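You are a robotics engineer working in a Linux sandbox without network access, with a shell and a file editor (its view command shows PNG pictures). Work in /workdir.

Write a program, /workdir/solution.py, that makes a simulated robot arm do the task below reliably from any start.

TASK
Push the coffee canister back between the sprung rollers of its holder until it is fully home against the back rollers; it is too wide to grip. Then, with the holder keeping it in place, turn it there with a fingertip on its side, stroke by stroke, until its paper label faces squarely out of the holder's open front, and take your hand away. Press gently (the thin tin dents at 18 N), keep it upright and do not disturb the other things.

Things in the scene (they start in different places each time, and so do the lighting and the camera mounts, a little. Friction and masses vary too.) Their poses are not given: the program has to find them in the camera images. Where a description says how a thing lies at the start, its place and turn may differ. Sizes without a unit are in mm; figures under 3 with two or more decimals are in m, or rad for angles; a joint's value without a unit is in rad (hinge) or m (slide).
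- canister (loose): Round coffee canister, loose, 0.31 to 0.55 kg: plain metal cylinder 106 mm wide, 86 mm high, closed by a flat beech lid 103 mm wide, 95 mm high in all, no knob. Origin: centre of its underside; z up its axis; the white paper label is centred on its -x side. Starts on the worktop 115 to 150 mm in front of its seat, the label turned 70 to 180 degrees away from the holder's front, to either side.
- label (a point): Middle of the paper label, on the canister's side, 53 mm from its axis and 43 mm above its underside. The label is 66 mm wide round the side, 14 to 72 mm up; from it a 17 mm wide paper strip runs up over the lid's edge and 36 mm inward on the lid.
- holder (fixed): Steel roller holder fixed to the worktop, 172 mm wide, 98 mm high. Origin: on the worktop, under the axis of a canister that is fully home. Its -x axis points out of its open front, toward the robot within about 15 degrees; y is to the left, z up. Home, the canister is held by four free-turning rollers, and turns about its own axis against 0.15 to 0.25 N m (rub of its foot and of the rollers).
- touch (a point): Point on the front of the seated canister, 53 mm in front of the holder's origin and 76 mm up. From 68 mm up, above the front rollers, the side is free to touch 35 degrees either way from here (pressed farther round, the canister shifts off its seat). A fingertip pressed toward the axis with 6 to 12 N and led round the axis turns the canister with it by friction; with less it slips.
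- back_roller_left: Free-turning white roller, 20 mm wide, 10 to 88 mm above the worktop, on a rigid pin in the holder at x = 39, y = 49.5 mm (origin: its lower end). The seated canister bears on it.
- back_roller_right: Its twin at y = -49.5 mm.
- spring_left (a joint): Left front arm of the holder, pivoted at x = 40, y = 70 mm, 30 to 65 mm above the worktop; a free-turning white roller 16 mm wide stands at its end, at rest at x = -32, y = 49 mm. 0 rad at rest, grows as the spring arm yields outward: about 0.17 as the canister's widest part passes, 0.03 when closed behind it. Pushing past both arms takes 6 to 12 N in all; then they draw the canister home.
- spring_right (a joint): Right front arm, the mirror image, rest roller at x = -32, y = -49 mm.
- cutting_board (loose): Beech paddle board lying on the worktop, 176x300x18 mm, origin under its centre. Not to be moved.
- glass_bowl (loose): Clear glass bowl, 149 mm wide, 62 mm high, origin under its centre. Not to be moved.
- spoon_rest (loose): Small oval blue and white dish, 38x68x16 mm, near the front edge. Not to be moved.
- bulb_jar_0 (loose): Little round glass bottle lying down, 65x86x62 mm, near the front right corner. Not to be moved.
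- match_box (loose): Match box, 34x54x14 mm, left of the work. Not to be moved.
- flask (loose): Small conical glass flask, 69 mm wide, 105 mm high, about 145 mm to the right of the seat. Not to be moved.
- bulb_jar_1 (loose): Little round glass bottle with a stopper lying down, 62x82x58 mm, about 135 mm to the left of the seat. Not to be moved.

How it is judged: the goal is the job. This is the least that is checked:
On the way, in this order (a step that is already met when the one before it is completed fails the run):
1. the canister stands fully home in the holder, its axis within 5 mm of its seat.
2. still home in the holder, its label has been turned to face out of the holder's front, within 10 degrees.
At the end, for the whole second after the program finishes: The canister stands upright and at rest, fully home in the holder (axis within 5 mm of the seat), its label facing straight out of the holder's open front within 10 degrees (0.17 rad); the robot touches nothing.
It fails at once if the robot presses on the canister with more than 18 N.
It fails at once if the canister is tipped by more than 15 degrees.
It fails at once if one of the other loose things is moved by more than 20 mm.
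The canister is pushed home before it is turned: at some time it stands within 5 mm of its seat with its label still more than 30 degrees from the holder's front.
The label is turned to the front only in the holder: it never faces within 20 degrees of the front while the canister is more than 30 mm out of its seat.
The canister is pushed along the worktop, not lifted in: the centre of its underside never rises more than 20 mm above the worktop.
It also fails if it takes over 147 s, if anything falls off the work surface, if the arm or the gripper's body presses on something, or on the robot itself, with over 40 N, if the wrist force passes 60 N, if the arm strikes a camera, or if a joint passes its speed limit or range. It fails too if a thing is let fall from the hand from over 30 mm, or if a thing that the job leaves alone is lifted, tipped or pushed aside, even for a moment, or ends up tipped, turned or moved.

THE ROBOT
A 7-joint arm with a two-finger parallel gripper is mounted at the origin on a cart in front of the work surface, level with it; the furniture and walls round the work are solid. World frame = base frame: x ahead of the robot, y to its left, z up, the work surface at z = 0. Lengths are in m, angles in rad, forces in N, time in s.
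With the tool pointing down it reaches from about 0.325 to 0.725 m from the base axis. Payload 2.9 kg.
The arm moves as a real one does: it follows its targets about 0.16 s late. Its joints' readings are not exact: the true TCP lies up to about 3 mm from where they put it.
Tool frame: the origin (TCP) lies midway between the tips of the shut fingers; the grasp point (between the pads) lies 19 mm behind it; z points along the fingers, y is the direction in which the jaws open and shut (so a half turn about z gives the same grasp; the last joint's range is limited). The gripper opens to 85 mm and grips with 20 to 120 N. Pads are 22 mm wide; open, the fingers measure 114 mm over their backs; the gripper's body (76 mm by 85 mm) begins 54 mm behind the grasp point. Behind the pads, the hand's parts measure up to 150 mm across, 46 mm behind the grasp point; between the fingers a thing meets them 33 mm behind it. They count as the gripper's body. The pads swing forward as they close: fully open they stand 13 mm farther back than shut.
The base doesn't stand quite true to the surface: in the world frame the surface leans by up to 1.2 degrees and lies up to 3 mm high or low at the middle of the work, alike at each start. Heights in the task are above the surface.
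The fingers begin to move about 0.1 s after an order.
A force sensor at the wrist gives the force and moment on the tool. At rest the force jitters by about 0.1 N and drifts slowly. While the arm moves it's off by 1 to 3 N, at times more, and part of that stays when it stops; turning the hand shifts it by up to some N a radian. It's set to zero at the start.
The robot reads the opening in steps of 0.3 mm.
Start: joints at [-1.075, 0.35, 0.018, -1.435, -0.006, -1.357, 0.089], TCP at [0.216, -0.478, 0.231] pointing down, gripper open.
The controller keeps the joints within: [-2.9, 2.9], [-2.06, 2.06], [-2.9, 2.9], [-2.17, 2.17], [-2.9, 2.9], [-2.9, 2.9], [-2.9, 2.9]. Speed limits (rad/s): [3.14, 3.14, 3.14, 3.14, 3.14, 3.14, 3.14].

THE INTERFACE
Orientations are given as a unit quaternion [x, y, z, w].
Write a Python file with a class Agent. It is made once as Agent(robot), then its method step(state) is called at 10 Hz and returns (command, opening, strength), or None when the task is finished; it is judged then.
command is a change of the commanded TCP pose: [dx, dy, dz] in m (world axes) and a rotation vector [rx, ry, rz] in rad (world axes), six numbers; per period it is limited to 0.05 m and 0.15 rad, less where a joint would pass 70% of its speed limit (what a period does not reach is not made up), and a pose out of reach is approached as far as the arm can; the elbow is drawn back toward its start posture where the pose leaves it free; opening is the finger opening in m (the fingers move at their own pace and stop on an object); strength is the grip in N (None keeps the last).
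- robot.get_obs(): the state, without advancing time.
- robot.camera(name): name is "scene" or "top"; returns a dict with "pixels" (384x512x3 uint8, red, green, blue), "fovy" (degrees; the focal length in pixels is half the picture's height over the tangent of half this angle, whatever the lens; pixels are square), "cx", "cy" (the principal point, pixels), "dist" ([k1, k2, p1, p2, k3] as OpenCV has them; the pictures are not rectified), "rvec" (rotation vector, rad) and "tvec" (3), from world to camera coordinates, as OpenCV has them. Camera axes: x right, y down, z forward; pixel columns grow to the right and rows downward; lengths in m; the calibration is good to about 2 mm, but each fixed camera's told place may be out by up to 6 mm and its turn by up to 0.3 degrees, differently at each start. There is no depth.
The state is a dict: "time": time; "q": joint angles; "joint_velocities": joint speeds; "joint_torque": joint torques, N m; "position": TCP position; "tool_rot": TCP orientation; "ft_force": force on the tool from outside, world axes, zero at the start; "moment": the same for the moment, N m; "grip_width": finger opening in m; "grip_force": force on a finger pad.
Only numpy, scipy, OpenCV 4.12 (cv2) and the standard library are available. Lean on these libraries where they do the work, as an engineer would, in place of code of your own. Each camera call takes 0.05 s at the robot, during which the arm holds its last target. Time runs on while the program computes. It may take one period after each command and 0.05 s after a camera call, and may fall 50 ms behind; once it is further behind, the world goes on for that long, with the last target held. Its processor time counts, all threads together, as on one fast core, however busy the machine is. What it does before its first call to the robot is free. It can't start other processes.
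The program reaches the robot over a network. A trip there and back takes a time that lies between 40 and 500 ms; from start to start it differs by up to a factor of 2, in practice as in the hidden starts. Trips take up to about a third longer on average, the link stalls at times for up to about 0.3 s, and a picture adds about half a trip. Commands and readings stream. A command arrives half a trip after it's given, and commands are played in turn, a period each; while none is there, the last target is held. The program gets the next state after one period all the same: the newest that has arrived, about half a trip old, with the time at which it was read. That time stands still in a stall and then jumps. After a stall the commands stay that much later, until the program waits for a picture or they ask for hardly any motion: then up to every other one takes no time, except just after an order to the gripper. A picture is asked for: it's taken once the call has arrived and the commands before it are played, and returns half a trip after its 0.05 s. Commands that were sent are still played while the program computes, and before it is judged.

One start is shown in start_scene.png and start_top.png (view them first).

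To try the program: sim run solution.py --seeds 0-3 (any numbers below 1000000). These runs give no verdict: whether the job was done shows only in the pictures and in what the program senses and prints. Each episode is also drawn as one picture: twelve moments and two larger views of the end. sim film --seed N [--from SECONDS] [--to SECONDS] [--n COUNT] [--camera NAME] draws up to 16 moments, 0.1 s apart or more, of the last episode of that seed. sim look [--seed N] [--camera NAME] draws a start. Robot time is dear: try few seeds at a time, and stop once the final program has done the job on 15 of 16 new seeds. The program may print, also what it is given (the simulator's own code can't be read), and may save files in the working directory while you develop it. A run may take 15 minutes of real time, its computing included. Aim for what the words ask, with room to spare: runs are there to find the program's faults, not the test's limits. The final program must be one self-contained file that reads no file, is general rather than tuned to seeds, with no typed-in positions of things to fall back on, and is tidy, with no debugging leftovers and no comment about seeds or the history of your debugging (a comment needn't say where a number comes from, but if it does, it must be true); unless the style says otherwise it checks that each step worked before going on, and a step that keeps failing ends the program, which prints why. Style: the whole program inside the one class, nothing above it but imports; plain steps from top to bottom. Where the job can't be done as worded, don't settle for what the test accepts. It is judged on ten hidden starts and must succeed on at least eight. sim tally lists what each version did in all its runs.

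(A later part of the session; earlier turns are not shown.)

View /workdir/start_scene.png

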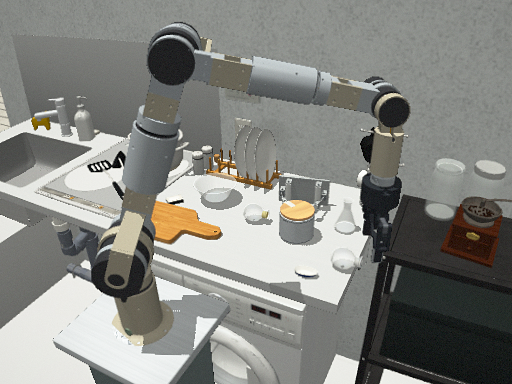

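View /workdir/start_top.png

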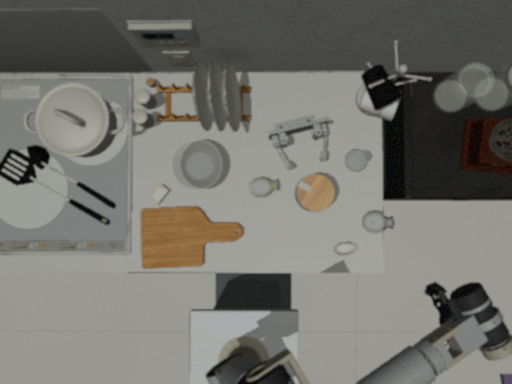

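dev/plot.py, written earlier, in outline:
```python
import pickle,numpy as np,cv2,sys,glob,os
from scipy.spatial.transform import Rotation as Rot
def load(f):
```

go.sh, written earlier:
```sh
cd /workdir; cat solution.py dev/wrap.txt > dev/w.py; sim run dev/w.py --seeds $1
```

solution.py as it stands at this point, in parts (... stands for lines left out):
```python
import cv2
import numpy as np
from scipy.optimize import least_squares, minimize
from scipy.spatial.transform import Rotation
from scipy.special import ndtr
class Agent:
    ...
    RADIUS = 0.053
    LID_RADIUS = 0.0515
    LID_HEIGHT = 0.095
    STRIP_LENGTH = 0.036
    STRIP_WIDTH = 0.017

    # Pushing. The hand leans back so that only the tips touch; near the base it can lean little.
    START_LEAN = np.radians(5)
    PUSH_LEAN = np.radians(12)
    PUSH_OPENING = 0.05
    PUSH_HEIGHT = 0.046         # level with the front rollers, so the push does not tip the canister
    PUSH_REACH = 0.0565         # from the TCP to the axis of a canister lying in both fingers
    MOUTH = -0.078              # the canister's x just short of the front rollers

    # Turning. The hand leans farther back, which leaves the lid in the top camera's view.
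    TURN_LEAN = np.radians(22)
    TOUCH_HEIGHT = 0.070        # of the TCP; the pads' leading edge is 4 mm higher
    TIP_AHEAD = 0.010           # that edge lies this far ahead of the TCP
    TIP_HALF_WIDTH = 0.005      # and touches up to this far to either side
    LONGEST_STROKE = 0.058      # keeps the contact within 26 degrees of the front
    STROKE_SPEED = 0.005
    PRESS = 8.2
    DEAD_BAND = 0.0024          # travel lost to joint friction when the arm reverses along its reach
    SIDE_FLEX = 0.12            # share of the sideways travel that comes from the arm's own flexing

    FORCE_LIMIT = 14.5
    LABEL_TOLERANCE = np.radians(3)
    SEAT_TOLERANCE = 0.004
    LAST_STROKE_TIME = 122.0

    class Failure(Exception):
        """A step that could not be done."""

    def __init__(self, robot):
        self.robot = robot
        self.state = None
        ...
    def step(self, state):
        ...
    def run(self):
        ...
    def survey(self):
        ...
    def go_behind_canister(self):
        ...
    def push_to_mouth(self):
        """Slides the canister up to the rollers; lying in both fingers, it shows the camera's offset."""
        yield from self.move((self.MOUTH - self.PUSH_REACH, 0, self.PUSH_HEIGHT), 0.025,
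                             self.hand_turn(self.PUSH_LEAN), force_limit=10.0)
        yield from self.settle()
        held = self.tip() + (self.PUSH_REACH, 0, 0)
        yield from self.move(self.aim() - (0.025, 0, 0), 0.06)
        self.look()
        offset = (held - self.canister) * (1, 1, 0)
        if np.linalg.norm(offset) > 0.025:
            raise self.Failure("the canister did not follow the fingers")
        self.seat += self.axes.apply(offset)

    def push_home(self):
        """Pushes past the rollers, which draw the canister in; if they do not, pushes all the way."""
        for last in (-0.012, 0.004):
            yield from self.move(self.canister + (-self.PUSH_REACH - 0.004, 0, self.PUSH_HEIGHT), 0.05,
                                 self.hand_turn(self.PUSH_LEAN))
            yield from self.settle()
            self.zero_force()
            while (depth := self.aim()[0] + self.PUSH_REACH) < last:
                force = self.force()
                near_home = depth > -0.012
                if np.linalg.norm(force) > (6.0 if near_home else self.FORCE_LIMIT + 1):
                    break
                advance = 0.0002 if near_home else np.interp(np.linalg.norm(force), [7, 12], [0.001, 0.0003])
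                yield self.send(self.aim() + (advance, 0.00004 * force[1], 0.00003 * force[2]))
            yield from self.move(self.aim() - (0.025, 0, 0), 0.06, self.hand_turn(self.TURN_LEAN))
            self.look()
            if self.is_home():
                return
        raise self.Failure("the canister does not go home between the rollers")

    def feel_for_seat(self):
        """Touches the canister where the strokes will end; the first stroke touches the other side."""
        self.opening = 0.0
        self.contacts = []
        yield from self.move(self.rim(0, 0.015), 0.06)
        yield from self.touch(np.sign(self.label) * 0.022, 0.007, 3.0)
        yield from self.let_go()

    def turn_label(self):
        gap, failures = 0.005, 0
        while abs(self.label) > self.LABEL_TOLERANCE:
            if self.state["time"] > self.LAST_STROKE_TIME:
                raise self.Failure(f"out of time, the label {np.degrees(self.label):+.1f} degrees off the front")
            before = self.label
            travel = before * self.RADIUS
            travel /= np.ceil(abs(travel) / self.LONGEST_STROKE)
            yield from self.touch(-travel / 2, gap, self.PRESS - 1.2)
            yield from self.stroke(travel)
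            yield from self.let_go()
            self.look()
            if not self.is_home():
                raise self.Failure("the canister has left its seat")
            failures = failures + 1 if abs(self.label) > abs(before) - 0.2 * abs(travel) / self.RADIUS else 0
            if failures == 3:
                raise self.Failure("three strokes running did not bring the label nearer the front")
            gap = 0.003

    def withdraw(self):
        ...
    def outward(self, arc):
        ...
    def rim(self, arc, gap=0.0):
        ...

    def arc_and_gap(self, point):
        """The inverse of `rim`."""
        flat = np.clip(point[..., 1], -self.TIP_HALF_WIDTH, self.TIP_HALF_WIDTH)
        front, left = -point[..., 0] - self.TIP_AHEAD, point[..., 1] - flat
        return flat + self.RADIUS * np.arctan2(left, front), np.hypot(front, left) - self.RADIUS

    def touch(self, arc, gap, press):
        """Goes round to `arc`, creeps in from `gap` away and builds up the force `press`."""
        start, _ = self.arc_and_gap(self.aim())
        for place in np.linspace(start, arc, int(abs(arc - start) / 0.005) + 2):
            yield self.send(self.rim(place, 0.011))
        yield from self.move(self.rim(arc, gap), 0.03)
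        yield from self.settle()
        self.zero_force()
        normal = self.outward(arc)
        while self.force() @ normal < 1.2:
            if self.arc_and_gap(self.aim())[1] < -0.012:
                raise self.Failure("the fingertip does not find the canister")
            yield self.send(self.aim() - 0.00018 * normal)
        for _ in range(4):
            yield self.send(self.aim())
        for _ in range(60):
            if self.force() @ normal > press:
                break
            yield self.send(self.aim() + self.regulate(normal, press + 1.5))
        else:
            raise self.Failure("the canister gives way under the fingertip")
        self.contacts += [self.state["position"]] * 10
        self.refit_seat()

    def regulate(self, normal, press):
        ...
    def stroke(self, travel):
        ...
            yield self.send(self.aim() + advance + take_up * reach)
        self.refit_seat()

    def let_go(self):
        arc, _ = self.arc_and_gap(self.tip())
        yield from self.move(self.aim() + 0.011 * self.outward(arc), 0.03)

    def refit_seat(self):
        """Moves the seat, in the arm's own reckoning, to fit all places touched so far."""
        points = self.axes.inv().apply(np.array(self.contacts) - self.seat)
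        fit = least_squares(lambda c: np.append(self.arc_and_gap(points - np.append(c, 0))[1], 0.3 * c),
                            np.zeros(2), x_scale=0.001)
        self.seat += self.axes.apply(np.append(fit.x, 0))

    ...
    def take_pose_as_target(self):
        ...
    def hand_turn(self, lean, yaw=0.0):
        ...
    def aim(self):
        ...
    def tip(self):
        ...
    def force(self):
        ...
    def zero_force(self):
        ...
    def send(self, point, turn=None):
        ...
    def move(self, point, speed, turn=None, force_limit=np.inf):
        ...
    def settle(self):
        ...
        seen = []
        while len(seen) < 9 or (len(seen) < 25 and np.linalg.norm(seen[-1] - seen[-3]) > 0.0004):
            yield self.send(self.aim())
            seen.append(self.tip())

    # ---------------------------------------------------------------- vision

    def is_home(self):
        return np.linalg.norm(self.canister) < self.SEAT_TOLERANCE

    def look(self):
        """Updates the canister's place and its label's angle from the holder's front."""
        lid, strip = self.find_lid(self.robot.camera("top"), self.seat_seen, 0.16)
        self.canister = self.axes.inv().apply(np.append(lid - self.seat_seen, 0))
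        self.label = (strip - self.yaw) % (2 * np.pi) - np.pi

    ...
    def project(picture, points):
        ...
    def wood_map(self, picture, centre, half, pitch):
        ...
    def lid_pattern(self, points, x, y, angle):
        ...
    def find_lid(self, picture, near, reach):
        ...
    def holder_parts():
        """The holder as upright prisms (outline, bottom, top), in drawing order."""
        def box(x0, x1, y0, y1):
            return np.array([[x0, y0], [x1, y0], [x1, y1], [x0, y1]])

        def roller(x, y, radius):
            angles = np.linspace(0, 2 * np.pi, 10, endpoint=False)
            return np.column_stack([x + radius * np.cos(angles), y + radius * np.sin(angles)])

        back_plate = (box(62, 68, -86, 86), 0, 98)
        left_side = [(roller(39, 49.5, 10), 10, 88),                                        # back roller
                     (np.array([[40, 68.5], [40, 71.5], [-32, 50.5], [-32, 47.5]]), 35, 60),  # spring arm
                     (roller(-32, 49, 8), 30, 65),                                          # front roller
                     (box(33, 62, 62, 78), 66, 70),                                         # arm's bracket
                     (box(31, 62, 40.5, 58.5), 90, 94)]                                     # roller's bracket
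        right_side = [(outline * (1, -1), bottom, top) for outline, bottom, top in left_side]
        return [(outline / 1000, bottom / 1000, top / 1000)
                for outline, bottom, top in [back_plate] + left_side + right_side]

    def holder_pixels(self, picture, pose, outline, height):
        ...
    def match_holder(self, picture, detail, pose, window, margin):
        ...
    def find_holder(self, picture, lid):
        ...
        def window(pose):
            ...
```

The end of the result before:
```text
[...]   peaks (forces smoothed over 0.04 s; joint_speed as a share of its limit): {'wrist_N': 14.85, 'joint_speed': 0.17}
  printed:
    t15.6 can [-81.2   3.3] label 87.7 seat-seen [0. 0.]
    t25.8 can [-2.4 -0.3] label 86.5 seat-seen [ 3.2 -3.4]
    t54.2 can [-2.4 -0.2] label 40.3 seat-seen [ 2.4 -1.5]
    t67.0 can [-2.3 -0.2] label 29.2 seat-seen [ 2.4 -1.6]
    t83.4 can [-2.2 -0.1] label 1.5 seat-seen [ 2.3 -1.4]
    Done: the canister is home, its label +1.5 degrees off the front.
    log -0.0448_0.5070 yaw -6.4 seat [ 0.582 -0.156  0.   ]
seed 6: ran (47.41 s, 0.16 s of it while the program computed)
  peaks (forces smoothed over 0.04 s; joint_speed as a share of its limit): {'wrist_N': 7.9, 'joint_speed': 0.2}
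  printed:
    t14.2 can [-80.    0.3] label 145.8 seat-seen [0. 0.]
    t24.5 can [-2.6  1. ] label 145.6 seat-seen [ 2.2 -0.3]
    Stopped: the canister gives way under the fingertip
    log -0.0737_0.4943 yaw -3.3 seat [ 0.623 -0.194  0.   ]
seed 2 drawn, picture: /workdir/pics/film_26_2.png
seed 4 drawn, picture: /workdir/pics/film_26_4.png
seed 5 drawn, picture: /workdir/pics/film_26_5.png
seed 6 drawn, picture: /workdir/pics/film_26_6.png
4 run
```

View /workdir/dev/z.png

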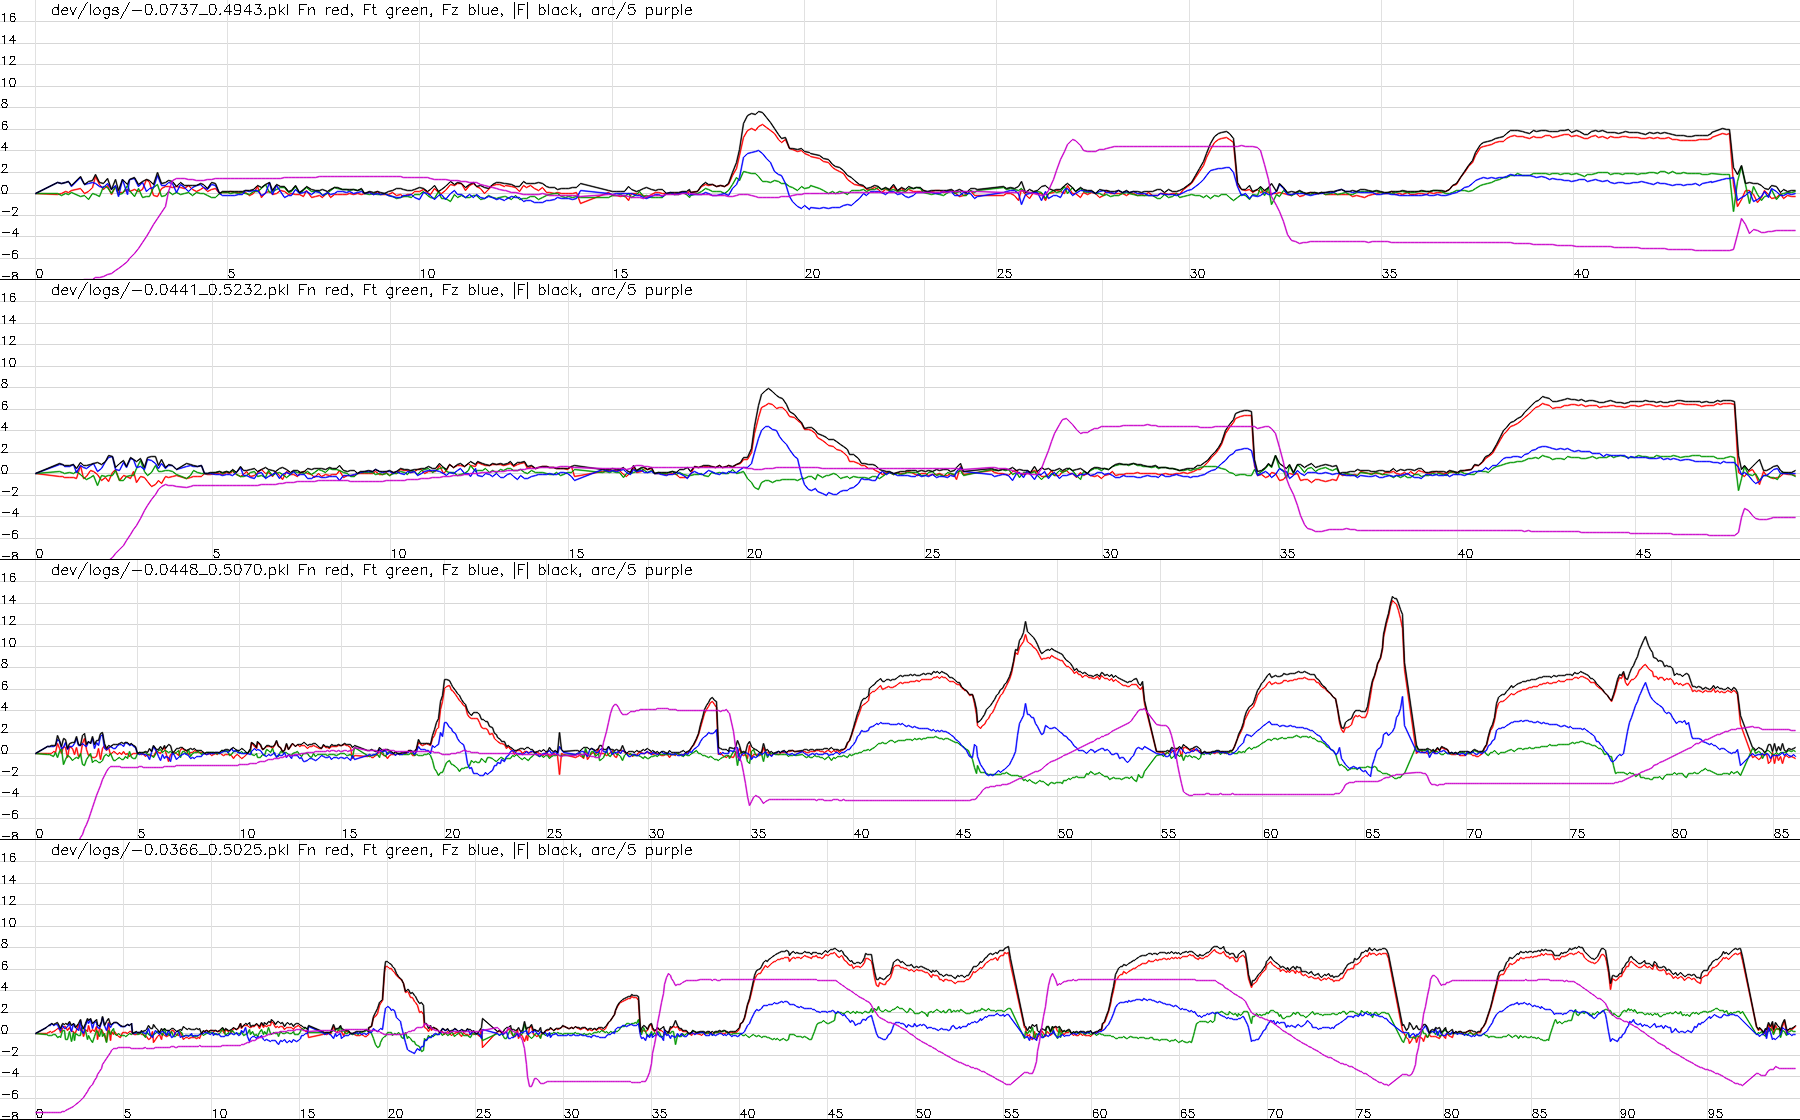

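```bash
cd /workdir; python3 - <<'E'
s=open('solution.py').read()
a=s.index("    def touch(self");b=s.index("    def refit_seat")
s=s[:a]+'''    def touch(self, arc, gap):
        """Goes round to `arc` and creeps in from `gap` away until the fingertip bears on the canister."""
        start, _ = self.arc_and_gap(self.aim())
        for place in np.linspace(start, arc, int(abs(arc - start) / 0.005) + 2):
            yield self.send(self.rim(place, 0.011))
        yield from self.move(self.rim(arc, gap), 0.03)
        yield from self.settle()
        self.zero_force()
        normal = self.outward(arc)
        while self.force() @ normal < 1.2:
            if self.arc_and_gap(self.aim())[1] < -0.012:
                raise self.Failure("the fingertip does not find the canister")
            yield self.send(self.aim() - 0.00018 * normal)
        for count in range(40):
            if self.force() @ normal > 3.5:
                break
            yield self.send(self.aim() - (0.0001 if count > 3 else 0.0) * normal)
        else:
            raise self.Failure("the canister gives way under the fingertip")
        self.contacts += [self.state["position"]] * 10
        self.refit_seat()

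    def stroke(self, travel):
        """Leads the pressed fingertip round the axis; ends early if the force grows too large.

        The arm is stiff along its reach and has play across it, and the readings come late.
        So force is built up slowly and shed quickly.
        """
        side = np.sign(travel)
        reach = self.axes.inv().apply(self.target * (1, 1, 0))
        reach /= np.linalg.norm(reach)
        across = np.cross((0, 0, 1), reach)
        arcs = [self.arc_and_gap(self.tip())[0]] * 6    # six periods: about the lag of the readings
        slack = 0.0
        for _ in range(220):
            arc, _ = self.arc_and_gap(self.tip())
            ahead = arc + side * max(side * (arc - arcs[-6]), 0)
            arcs.append(arc)
            done = side * (ahead - arcs[0])
            force, normal = self.force(), self.outward(arc)
            if done > abs(travel) or np.linalg.norm(force) > self.FORCE_LIMIT:
                break
            if force @ normal > 4:
                self.contacts.append(self.state["position"])
            excess = max(force @ normal, np.linalg.norm(force) - 1.5) - self.PRESS

            # Along the side: slowly at both ends, and while going on would worsen the force.
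            tangent = side * np.cross(self.outward(ahead), (0, 0, 1))
            slope = tangent @ reach
            pace = min(np.interp(done, [0.001, 0.008], [0.5, 1]),
                       np.interp(abs(travel) - done, [0, 0.005], [0.4, 1]),
                       np.interp(excess, [-3.5, -2, 1, 3], [0.4 if slope > 0 else 1, 1, 1, 0.2]))
            follow = np.interp(excess, [-2.5, -0.5], [0, 1]) if slope < 0 else 1
            advance = 0.1 * self.STROKE_SPEED * pace * (
                follow * slope * reach + (1 - self.SIDE_FLEX) * (tangent @ across) * across)

            # Toward the axis: hold the press, crossing the arm's dead band when it has to reverse.
            advance += 2e-5 * max(excess, -2.5) * normal + (0, 0, 1e-5 * (force[2] - 1.5))
            take_up = -2e-4 * max(excess - 0.7, 0) + (1e-4 if slope > 0 and excess < -0.5 else 0)
            take_up = np.clip(slack + take_up, -self.DEAD_BAND, 0) - slack
            slack += take_up
            yield self.send(self.aim() + advance + take_up * reach)
        self.refit_seat()

    def let_go(self):
        """Lifts the fingertip straight off the side from where it really is."""
        arc, _ = self.arc_and_gap(self.tip())
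        for gap in (0.004, 0.008, 0.011):
            yield self.send(self.rim(arc, gap))

'''+s[b:]
s=s.replace("    PRESS = 8.2\n","    PRESS = 8.0\n")
s=s.replace(", gap, self.PRESS - 1.2)",", gap)").replace("0.007, 3.0)","0.007)").replace("np.radians(3)","np.radians(4)")
open('solution.py','w').write(s)
E
sh dev/go.sh 1,2,4,5;python3 dev/plot.py 4
```

View /workdir/dev/z.png

```text
seed 1: ran (98.97 s, 0.11 s of it while the program computed)
  peaks (forces smoothed over 0.04 s; joint_speed as a share of its limit): {'wrist_N': 13.37, 'joint_speed': 0.17}
  printed:
    t15.7 can [-82.2  10.9] label 170.3 seat-seen [0. 0.]
    t25.9 can [-1.6 -0.3] label 163.3 seat-seen [  4.2 -10.9]
    t55.0 can [-1.5 -0.3] label 110.2 seat-seen [ 4.8 -9.5]
    t74.3 can [-1.3 -0.3] label 56.6 seat-seen [ 4.8 -9.6]
    t94.7 can [-0.9 -0.6] label -2.3 seat-seen [ 4.8 -9.7]
    Done: the canister is home, its label -2.3 degrees off the front.
    log -0.0476_0.4841 yaw 12.6 seat [ 0.565 -0.082  0.   ]
seed 2: ran (99.57 s, 0.12 s of it while the program computed)
  peaks (forces smoothed over 0.04 s; joint_speed as a share of its limit): {'wrist_N': 8.94, 'joint_speed': 0.19}
  printed:
    t15.6 can [-75.3   1.8] label -162.1 seat-seen [0. 0.]
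    t25.4 can [-1.7 -0.4] label -163.6 seat-seen [-2.2 -1.2]
    t54.9 can [-1.5 -0.6] label -107.6 seat-seen [-3.  -1.3]
    t75.2 can [-1.1 -0.5] label -52.0 seat-seen [-3.  -1.3]
    t94.8 can [-0.8 -0.1] label 2.6 seat-seen [-3.  -1.2]
    Done: the canister is home, its label +2.6 degrees off the front.
    log -0.0366_0.5025 yaw 9.8 seat [ 0.561 -0.145  0.   ]
seed 4: ran (91.91 s, 0.14 s of it while the program computed)
  peaks (forces smoothed over 0.04 s; joint_speed as a share of its limit): {'wrist_N': 12.56, 'joint_speed': 0.18}
  printed:
    t15.2 can [-87.3   3.5] label 115.4 seat-seen [0. 0.]
    t26.1 can [-1.6  1. ] label 114.0 seat-seen [ 9.3 -3. ]
    t54.7 can [-1.6  1. ] label 61.8 seat-seen [ 8.5 -0.3]
    t77.4 can [-1.2  1. ] label -5.7 seat-seen [ 8.6 -0.6]
    t87.2 can [-1.2  1. ] label -0.3 seat-seen [ 8.5 -0.5]
    Done: the canister is home, its label -0.3 degrees off the front.
    log -0.0441_0.5232 yaw -12.0 seat [ 0.629 -0.215  0.   ]
seed 5: ran (73.44 s, 0.17 s of it while the program computed)
  peaks (forces smoothed over 0.04 s; joint_speed as a share of its limit): {'wrist_N': 11.85, 'joint_speed': 0.17}
  printed:
    t15.6 can [-81.2   3.3] label 87.7 seat-seen [0. 0.]
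    t25.8 can [-2.4 -0.3] label 86.5 seat-seen [ 3.2 -3.4]
    t51.7 can [-2.4 -0.1] label 40.8 seat-seen [ 2.2 -1.4]
    t69.2 can [-2.1 -0.2] label -2.9 seat-seen [ 2.2 -1.4]
    Done: the canister is home, its label -2.9 degrees off the front.
    log -0.0448_0.5070 yaw -6.4 seat [ 0.582 -0.156  0.   ]
seed 1 drawn, picture: /workdir/pics/film_30_1.png
seed 2 drawn, picture: /workdir/pics/film_30_2.png
seed 4 drawn, picture: /workdir/pics/film_30_4.png
seed 5 drawn, picture: /workdir/pics/film_30_5.png
4 run
```

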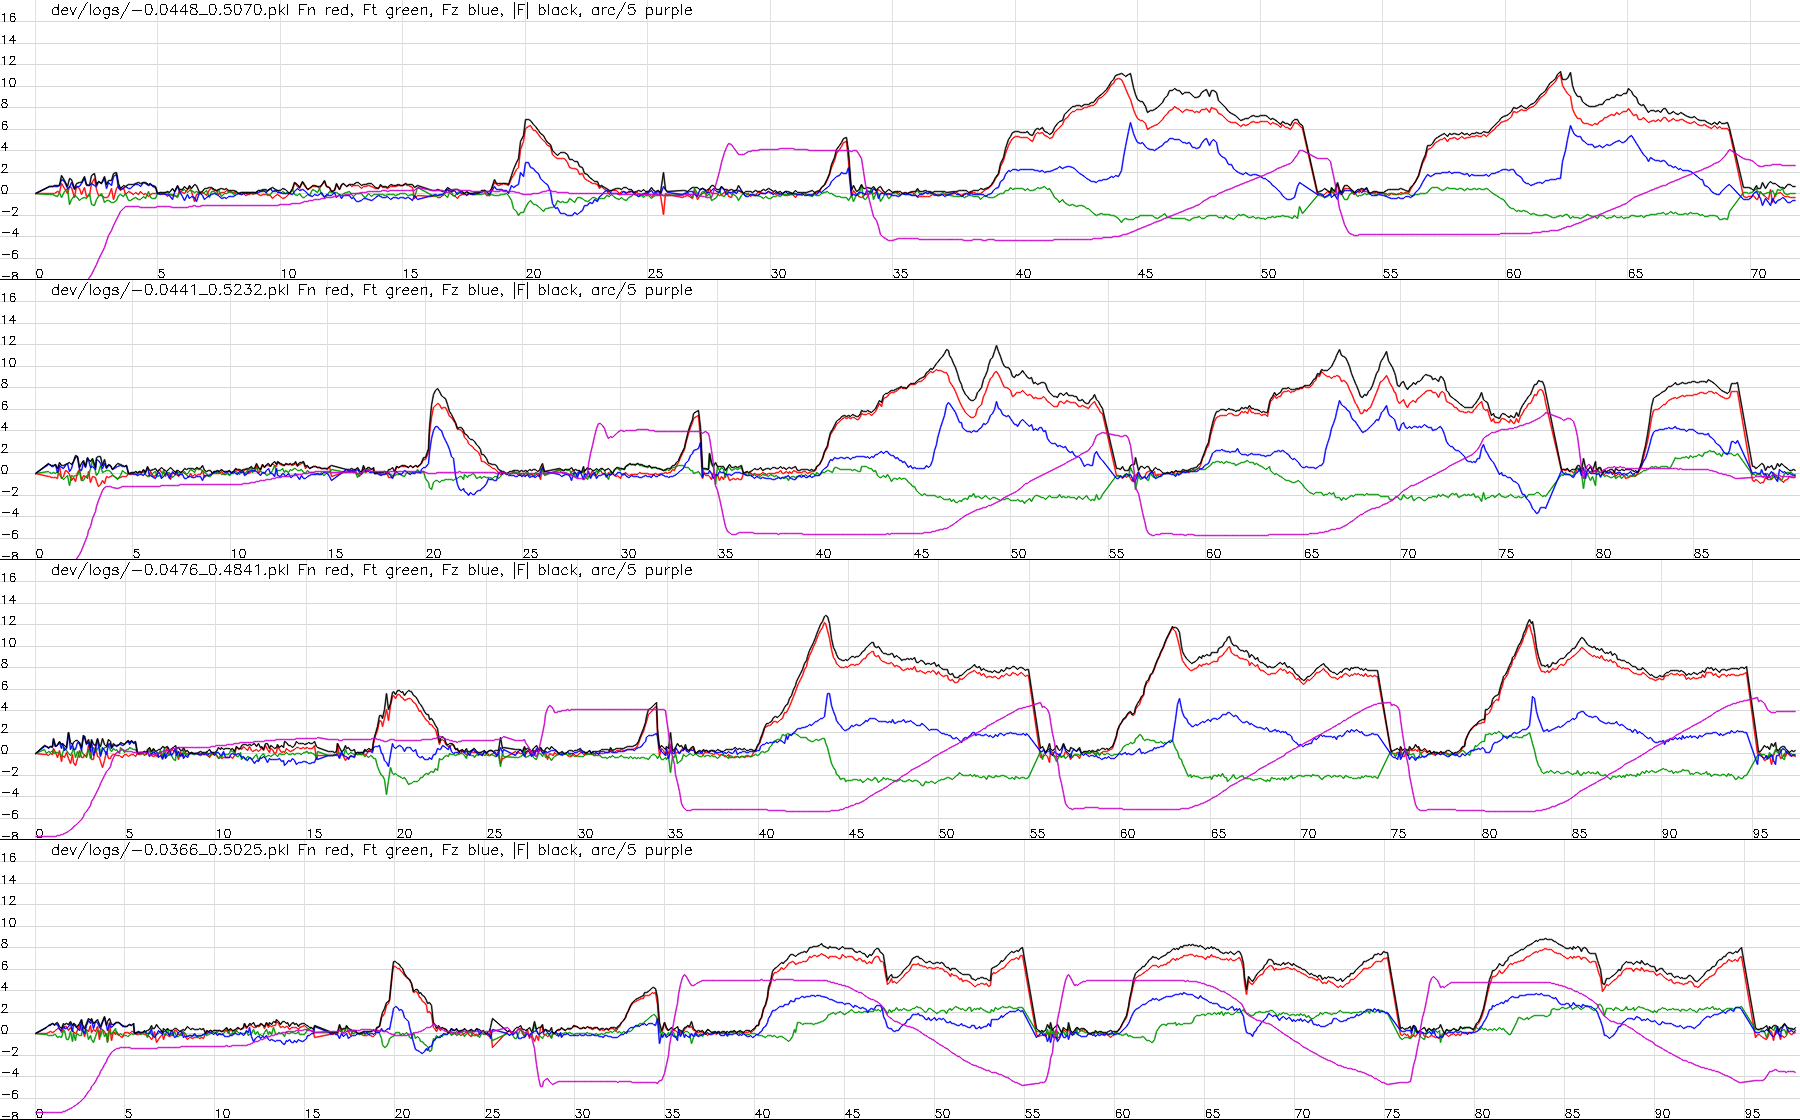

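```bash
cd /workdir; python3 - <<'E'
s=open('solution.py').read()
def rep(a,b):
    global s
    assert s.count(a)==1,(a,s.count(a)); s=s.replace(a,b)
rep("""            excess = max(force @ normal, np.linalg.norm(force) - 1.5) - self.PRESS
""","""            presses.append(max(force @ normal, np.linalg.norm(force) - 1.5))
            rise = presses[-1] - presses[-5] if len(presses) > 8 else 0.0
            excess = presses[-1] + 1.5 * max(rise - 0.2, 0) - self.PRESS
""")
rep("        slack = 0.0\n","        presses, slack = [], 0.0\n")
rep("        for _ in range(220):\n","        while self.state[\"time\"] < self.DEADLINE and len(arcs) < 250:\n")
rep("done = side * (ahead - arcs[0])","done = side * (ahead - arcs[0])\n            left = abs(travel) - self.RUN_ON - done")
rep("if done > abs(travel) or","if left < 0 or")
rep("np.interp(abs(travel) - done,","np.interp(left,")
rep("    STROKE_SPEED = 0.005\n","    STROKE_SPEED = 0.005\n    RUN_ON = 0.0015             # the fingertip goes on this far while it lets go\n")
rep("    LAST_STROKE_TIME = 122.0\n","    DEADLINE = 138.0            # leaves time to take the hand away\n")
rep("self.LAST_STROKE_TIME","self.DEADLINE - 10")
rep("(0.004, 0.008, 0.011)","(0.004, 0.008, 0.011, 0.011, 0.011)")
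rep("box(62, 68,","box(64, 70,");rep("box(33, 62,","box(33, 64,");rep("box(31, 62,","box(31, 64,")
rep("MOUTH = -0.078 ","MOUTH = -0.080 ")
rep("force_limit=10.0","force_limit=self.FORCE_LIMIT")
rep("gap, failures = 0.005, 0","gap, failures = 0.006, 0")
rep("for last in (-0.012, 0.004):","for last, tolerance in ((-0.012, self.SEAT_TOLERANCE), (0.004, 2 * self.SEAT_TOLERANCE)):")
rep("""            if self.is_home():
                return
""","""            if np.linalg.norm(self.canister) < tolerance:
                self.seated = self.canister     # marks the seat more exactly than the holder's picture
                return
""")
rep("""            if not self.is_home():
""","""            shift = self.canister - self.seated
            if max(-shift[0], abs(shift[1])) > self.SEAT_TOLERANCE:
""")
rep("""    def is_home(self):
        return np.linalg.norm(self.canister) < self.SEAT_TOLERANCE

""","")
open('solution.py','w').write(s)
E
sh dev/go.sh 1,4,6,7,8,10;python3 dev/plot.py 6
```

View /workdir/dev/z.png

```text
seed 1: ran (101.24 s, 0.17 s of it while the program computed)
  peaks (forces smoothed over 0.04 s; joint_speed as a share of its limit): {'wrist_N': 11.25, 'joint_speed': 0.18}
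  printed:
    t15.2 can [-84.2  10.4] label 170.4 seat-seen [0. 0.]
    t25.7 can [-0.  -0.2] label 163.4 seat-seen [  4.3 -10.8]
    t56.1 can [ 0.1 -0.1] label 112.4 seat-seen [ 6.2 -9.5]
    t76.0 can [ 0.2 -0.2] label 59.5 seat-seen [ 6.3 -9.6]
    t96.9 can [ 0.6 -0.4] label 0.1 seat-seen [ 6.3 -9.7]
    Done: the canister is home, its label +0.1 degrees off the front.
    log -0.0476_0.4841 yaw 12.8 seat [ 0.565 -0.083  0.   ]
seed 4: ran (87.49 s, 0.16 s of it while the program computed)
  peaks (forces smoothed over 0.04 s; joint_speed as a share of its limit): {'wrist_N': 12.86, 'joint_speed': 0.18}
  printed:
    t15.4 can [-89.3   3.5] label 115.5 seat-seen [0. 0.]
    t26.6 can [0.  1.2] label 114.1 seat-seen [ 9.4 -3.1]
    t56.9 can [0.1 1.2] label 61.7 seat-seen [10.1 -0.2]
    t82.6 can [0.5 1.3] label 1.2 seat-seen [10.5 -1.1]
    Done: the canister is home, its label +1.2 degrees off the front.
    log -0.0441_0.5232 yaw -12.0 seat [ 0.629 -0.216  0.   ]
seed 6: ran (95.92 s, 0.17 s of it while the program computed)
  peaks (forces smoothed over 0.04 s; joint_speed as a share of its limit): {'wrist_N': 11.45, 'joint_speed': 0.18}
  printed:
    t14.0 can [-82.    0.1] label 146.1 seat-seen [0. 0.]
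    t24.5 can [-1.2  1. ] label 145.9 seat-seen [ 2.1 -0.3]
    t52.5 can [-0.5  1.1] label 99.6 seat-seen [1.2 2. ]
    t72.3 can [0.2 1. ] label 52.2 seat-seen [1.2 2. ]
    t91.5 can [0.8 0.5] label 1.5 seat-seen [1.2 2. ]
    Done: the canister is home, its label +1.5 degrees off the front.
    log -0.0737_0.4943 yaw -3.4 seat [ 0.624 -0.192  0.   ]
seed 7: ran (82.3 s, 0.17 s of it while the program computed)
  peaks (forces smoothed over 0.04 s; joint_speed as a share of its limit): {'wrist_N': 14.02, 'joint_speed': 0.17}
  printed:
    t15.6 can [-80.1   2.7] label -103.4 seat-seen [0. 0.]
    t26.1 can [-0.9 -0.8] label -104.8 seat-seen [ 0.1 -2.7]
    t56.7 can [-0.5 -0.8] label -55.8 seat-seen [ 0.6 -2.1]
    t77.2 can [-0.5 -0.6] label -3.9 seat-seen [ 0.6 -1.9]
    Done: the canister is home, its label -3.9 degrees off the front.
    log -0.0688_0.4937 yaw -7.7 seat [ 0.564 -0.171  0.   ]
seed 8: ran (103.32 s, 0.17 s of it while the program computed)
  peaks (forces smoothed over 0.04 s; joint_speed as a share of its limit): {'wrist_N': 12.37, 'joint_speed': 0.2}
  printed:
    t15.0 can [-83.4   2.4] label 151.7 seat-seen [0. 0.]
    t25.8 can [-1.3  1.9] label 153.3 seat-seen [ 4.2 -1.7]
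    t56.7 can [-0.9  2. ] label 106.3 seat-seen [3.6 2.4]
    t77.1 can [-0.7  2.1] label 56.3 seat-seen [3.6 2.2]
    t98.2 can [-0.4  1.6] label 1.5 seat-seen [3.7 2.1]
    Done: the canister is home, its label +1.5 degrees off the front.
    log -0.0484_0.5113 yaw 8.3 seat [ 0.534 -0.152  0.   ]
seed 10: ran (94.83 s, 0.33 s of it while the program computed)
  peaks (forces smoothed over 0.04 s; joint_speed as a share of its limit): {'wrist_N': 13.93, 'joint_speed': 0.18}
  printed:
    t15.8 can [-82.9   5. ] label -110.7 seat-seen [0. 0.]
    t26.3 can [-0.8 -1.1] label -113.3 seat-seen [ 2.6 -5.3]
    t59.1 can [-0.5 -1.1] label -66.2 seat-seen [ 3.  -4.8]
    t75.1 can [-0.4 -1. ] label -32.8 seat-seen [ 2.9 -4.8]
    t90.1 can [-0.4 -1. ] label 0.5 seat-seen [ 2.9 -4.9]
    Done: the canister is home, its label +0.5 degrees off the front.
    log -0.0582_0.5001 yaw -10.3 seat [ 0.621 -0.217  0.   ]
seed 1 drawn, picture: /workdir/pics/film_36_1.png
seed 4 drawn, picture: /workdir/pics/film_36_4.png
seed 6 drawn, picture: /workdir/pics/film_36_6.png
seed 7 drawn, picture: /workdir/pics/film_36_7.png
seed 8 drawn, picture: /workdir/pics/film_36_8.png
seed 10 drawn, picture: /workdir/pics/film_36_10.png
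6 run
```

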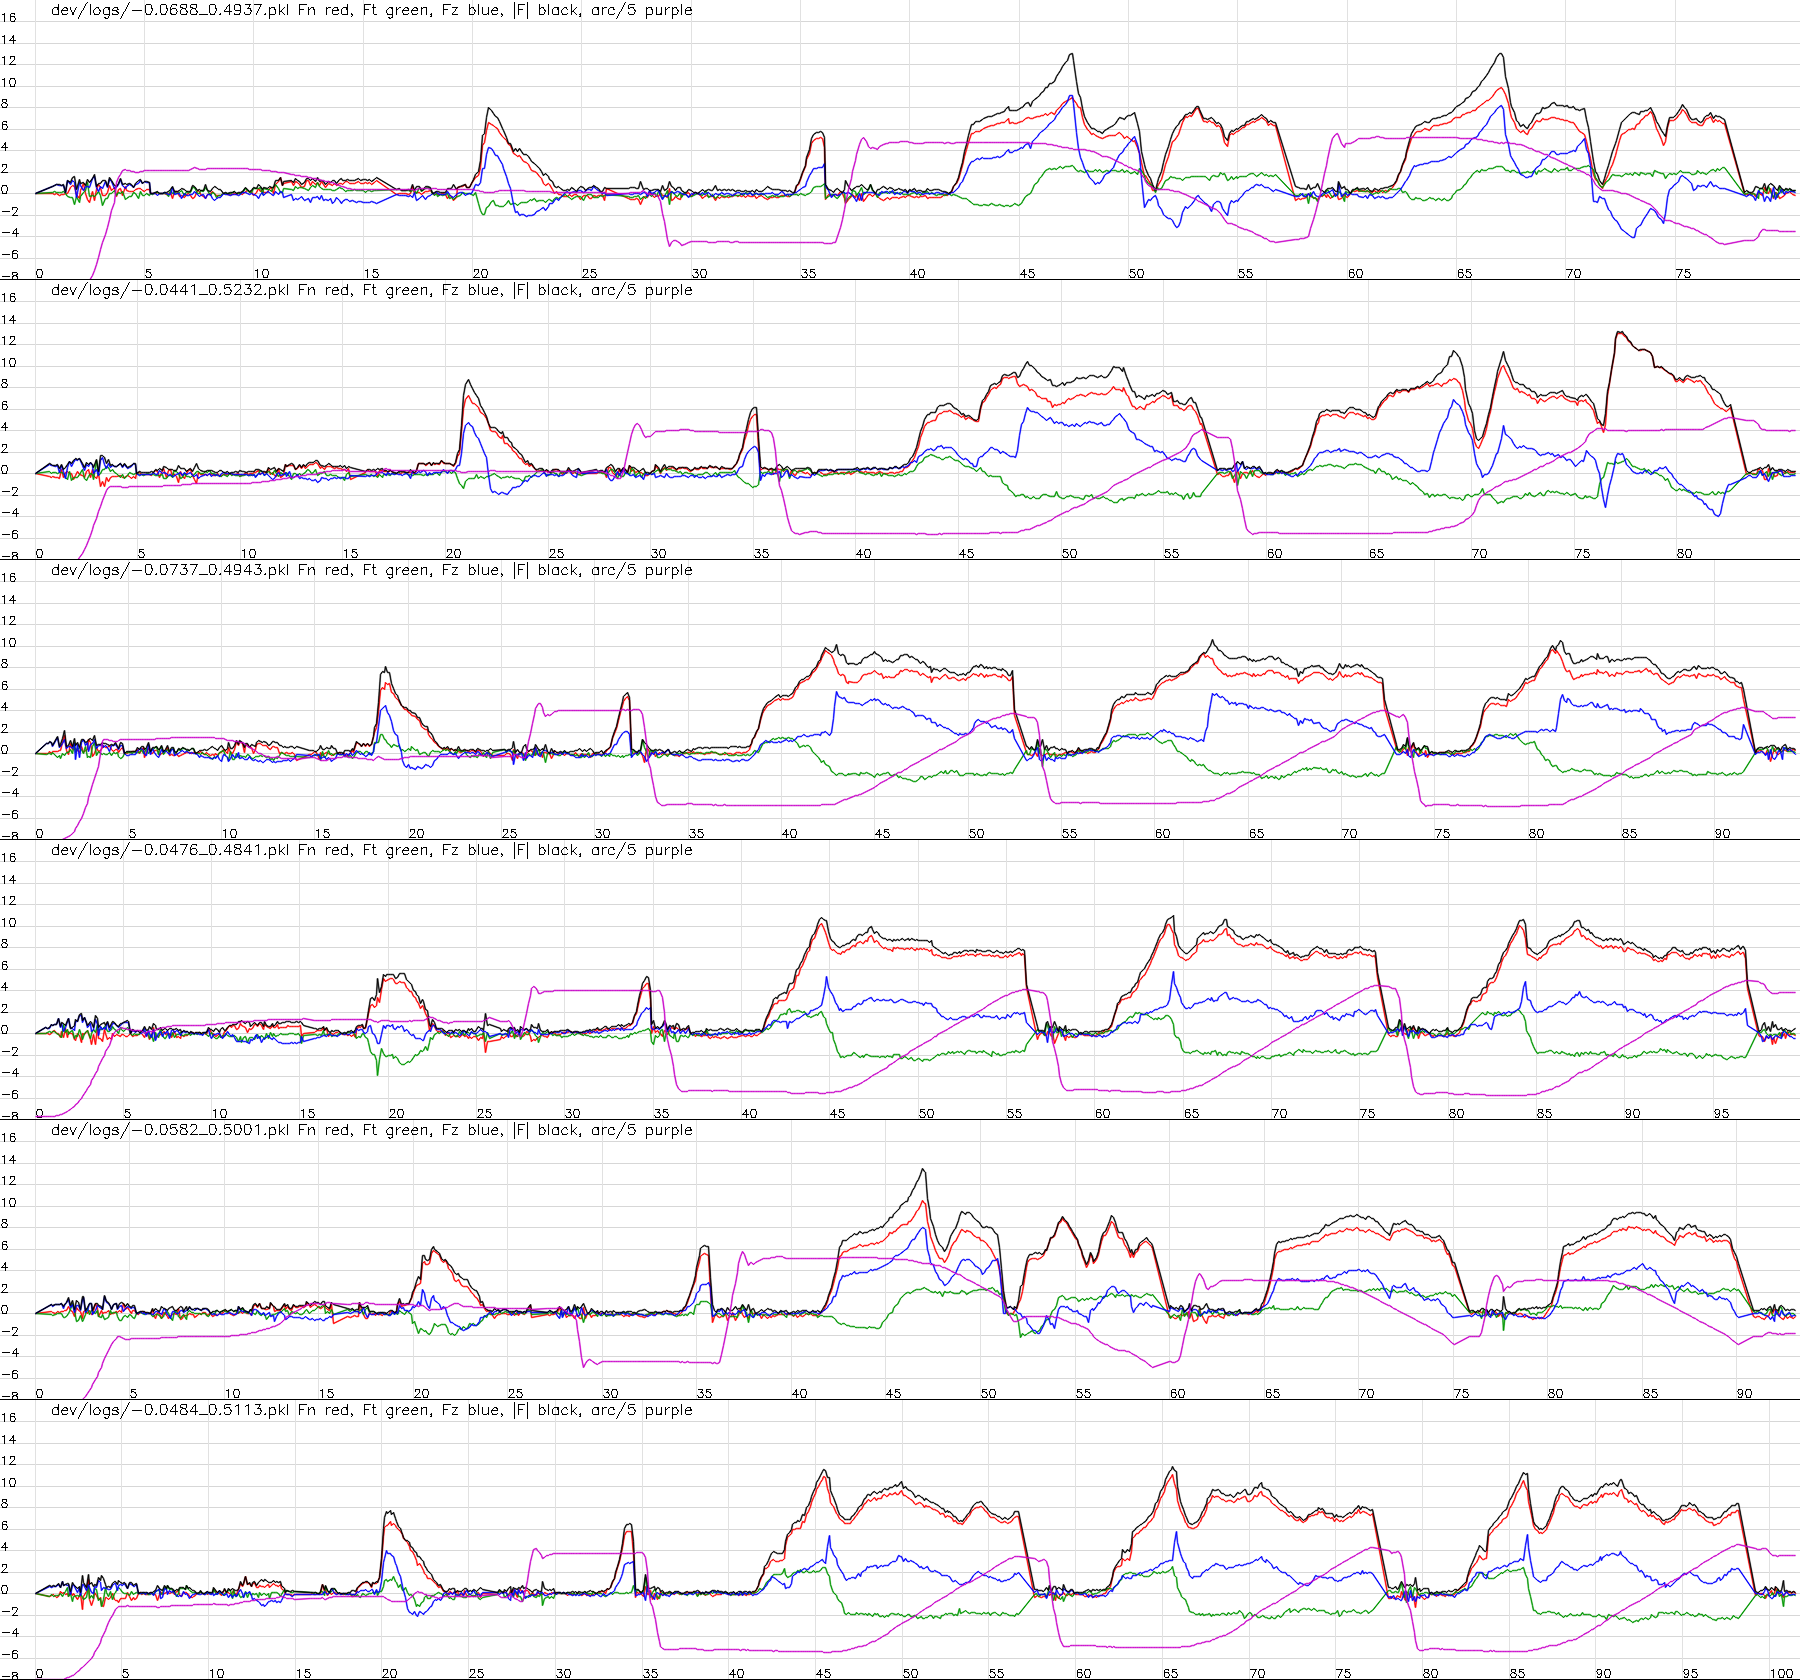

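```bash
cd /workdir; cat > dev/plot2.py <<'E'
import sys;sys.path.insert(0,'dev')
from plot import *
fs=sorted(glob.glob('dev/logs/*.pkl'),key=os.path.getmtime)[-int(sys.argv[1]):];P=[]
for f in fs:
    d=load(f);L=d['L'];T=np.array([l['target'] for l in L]);p=np.array([l['st']['position'] for l in L]);r=T[-40]*(1,1,0);r/=np.linalg.norm(r)
    e=np.roll(T,5,0)-p;m=d['t']>38
    P.append(panel(d['t'][m],[d['Fn'][m]/2,(e@r*1e3)[m],d['F'][m,2]/2,(d['aim'][m,2]-.07)*1e3,(d['tip'][m,2]-.07)*1e3],-5,7,1,f+' Fn/2 red, depth green, Fz/2 blue, cmdz black, z purple',H=280))
cv2.imwrite('dev/z.png',np.vstack(P))
E
python3 dev/plot2.py 6
```

View /workdir/dev/z.png

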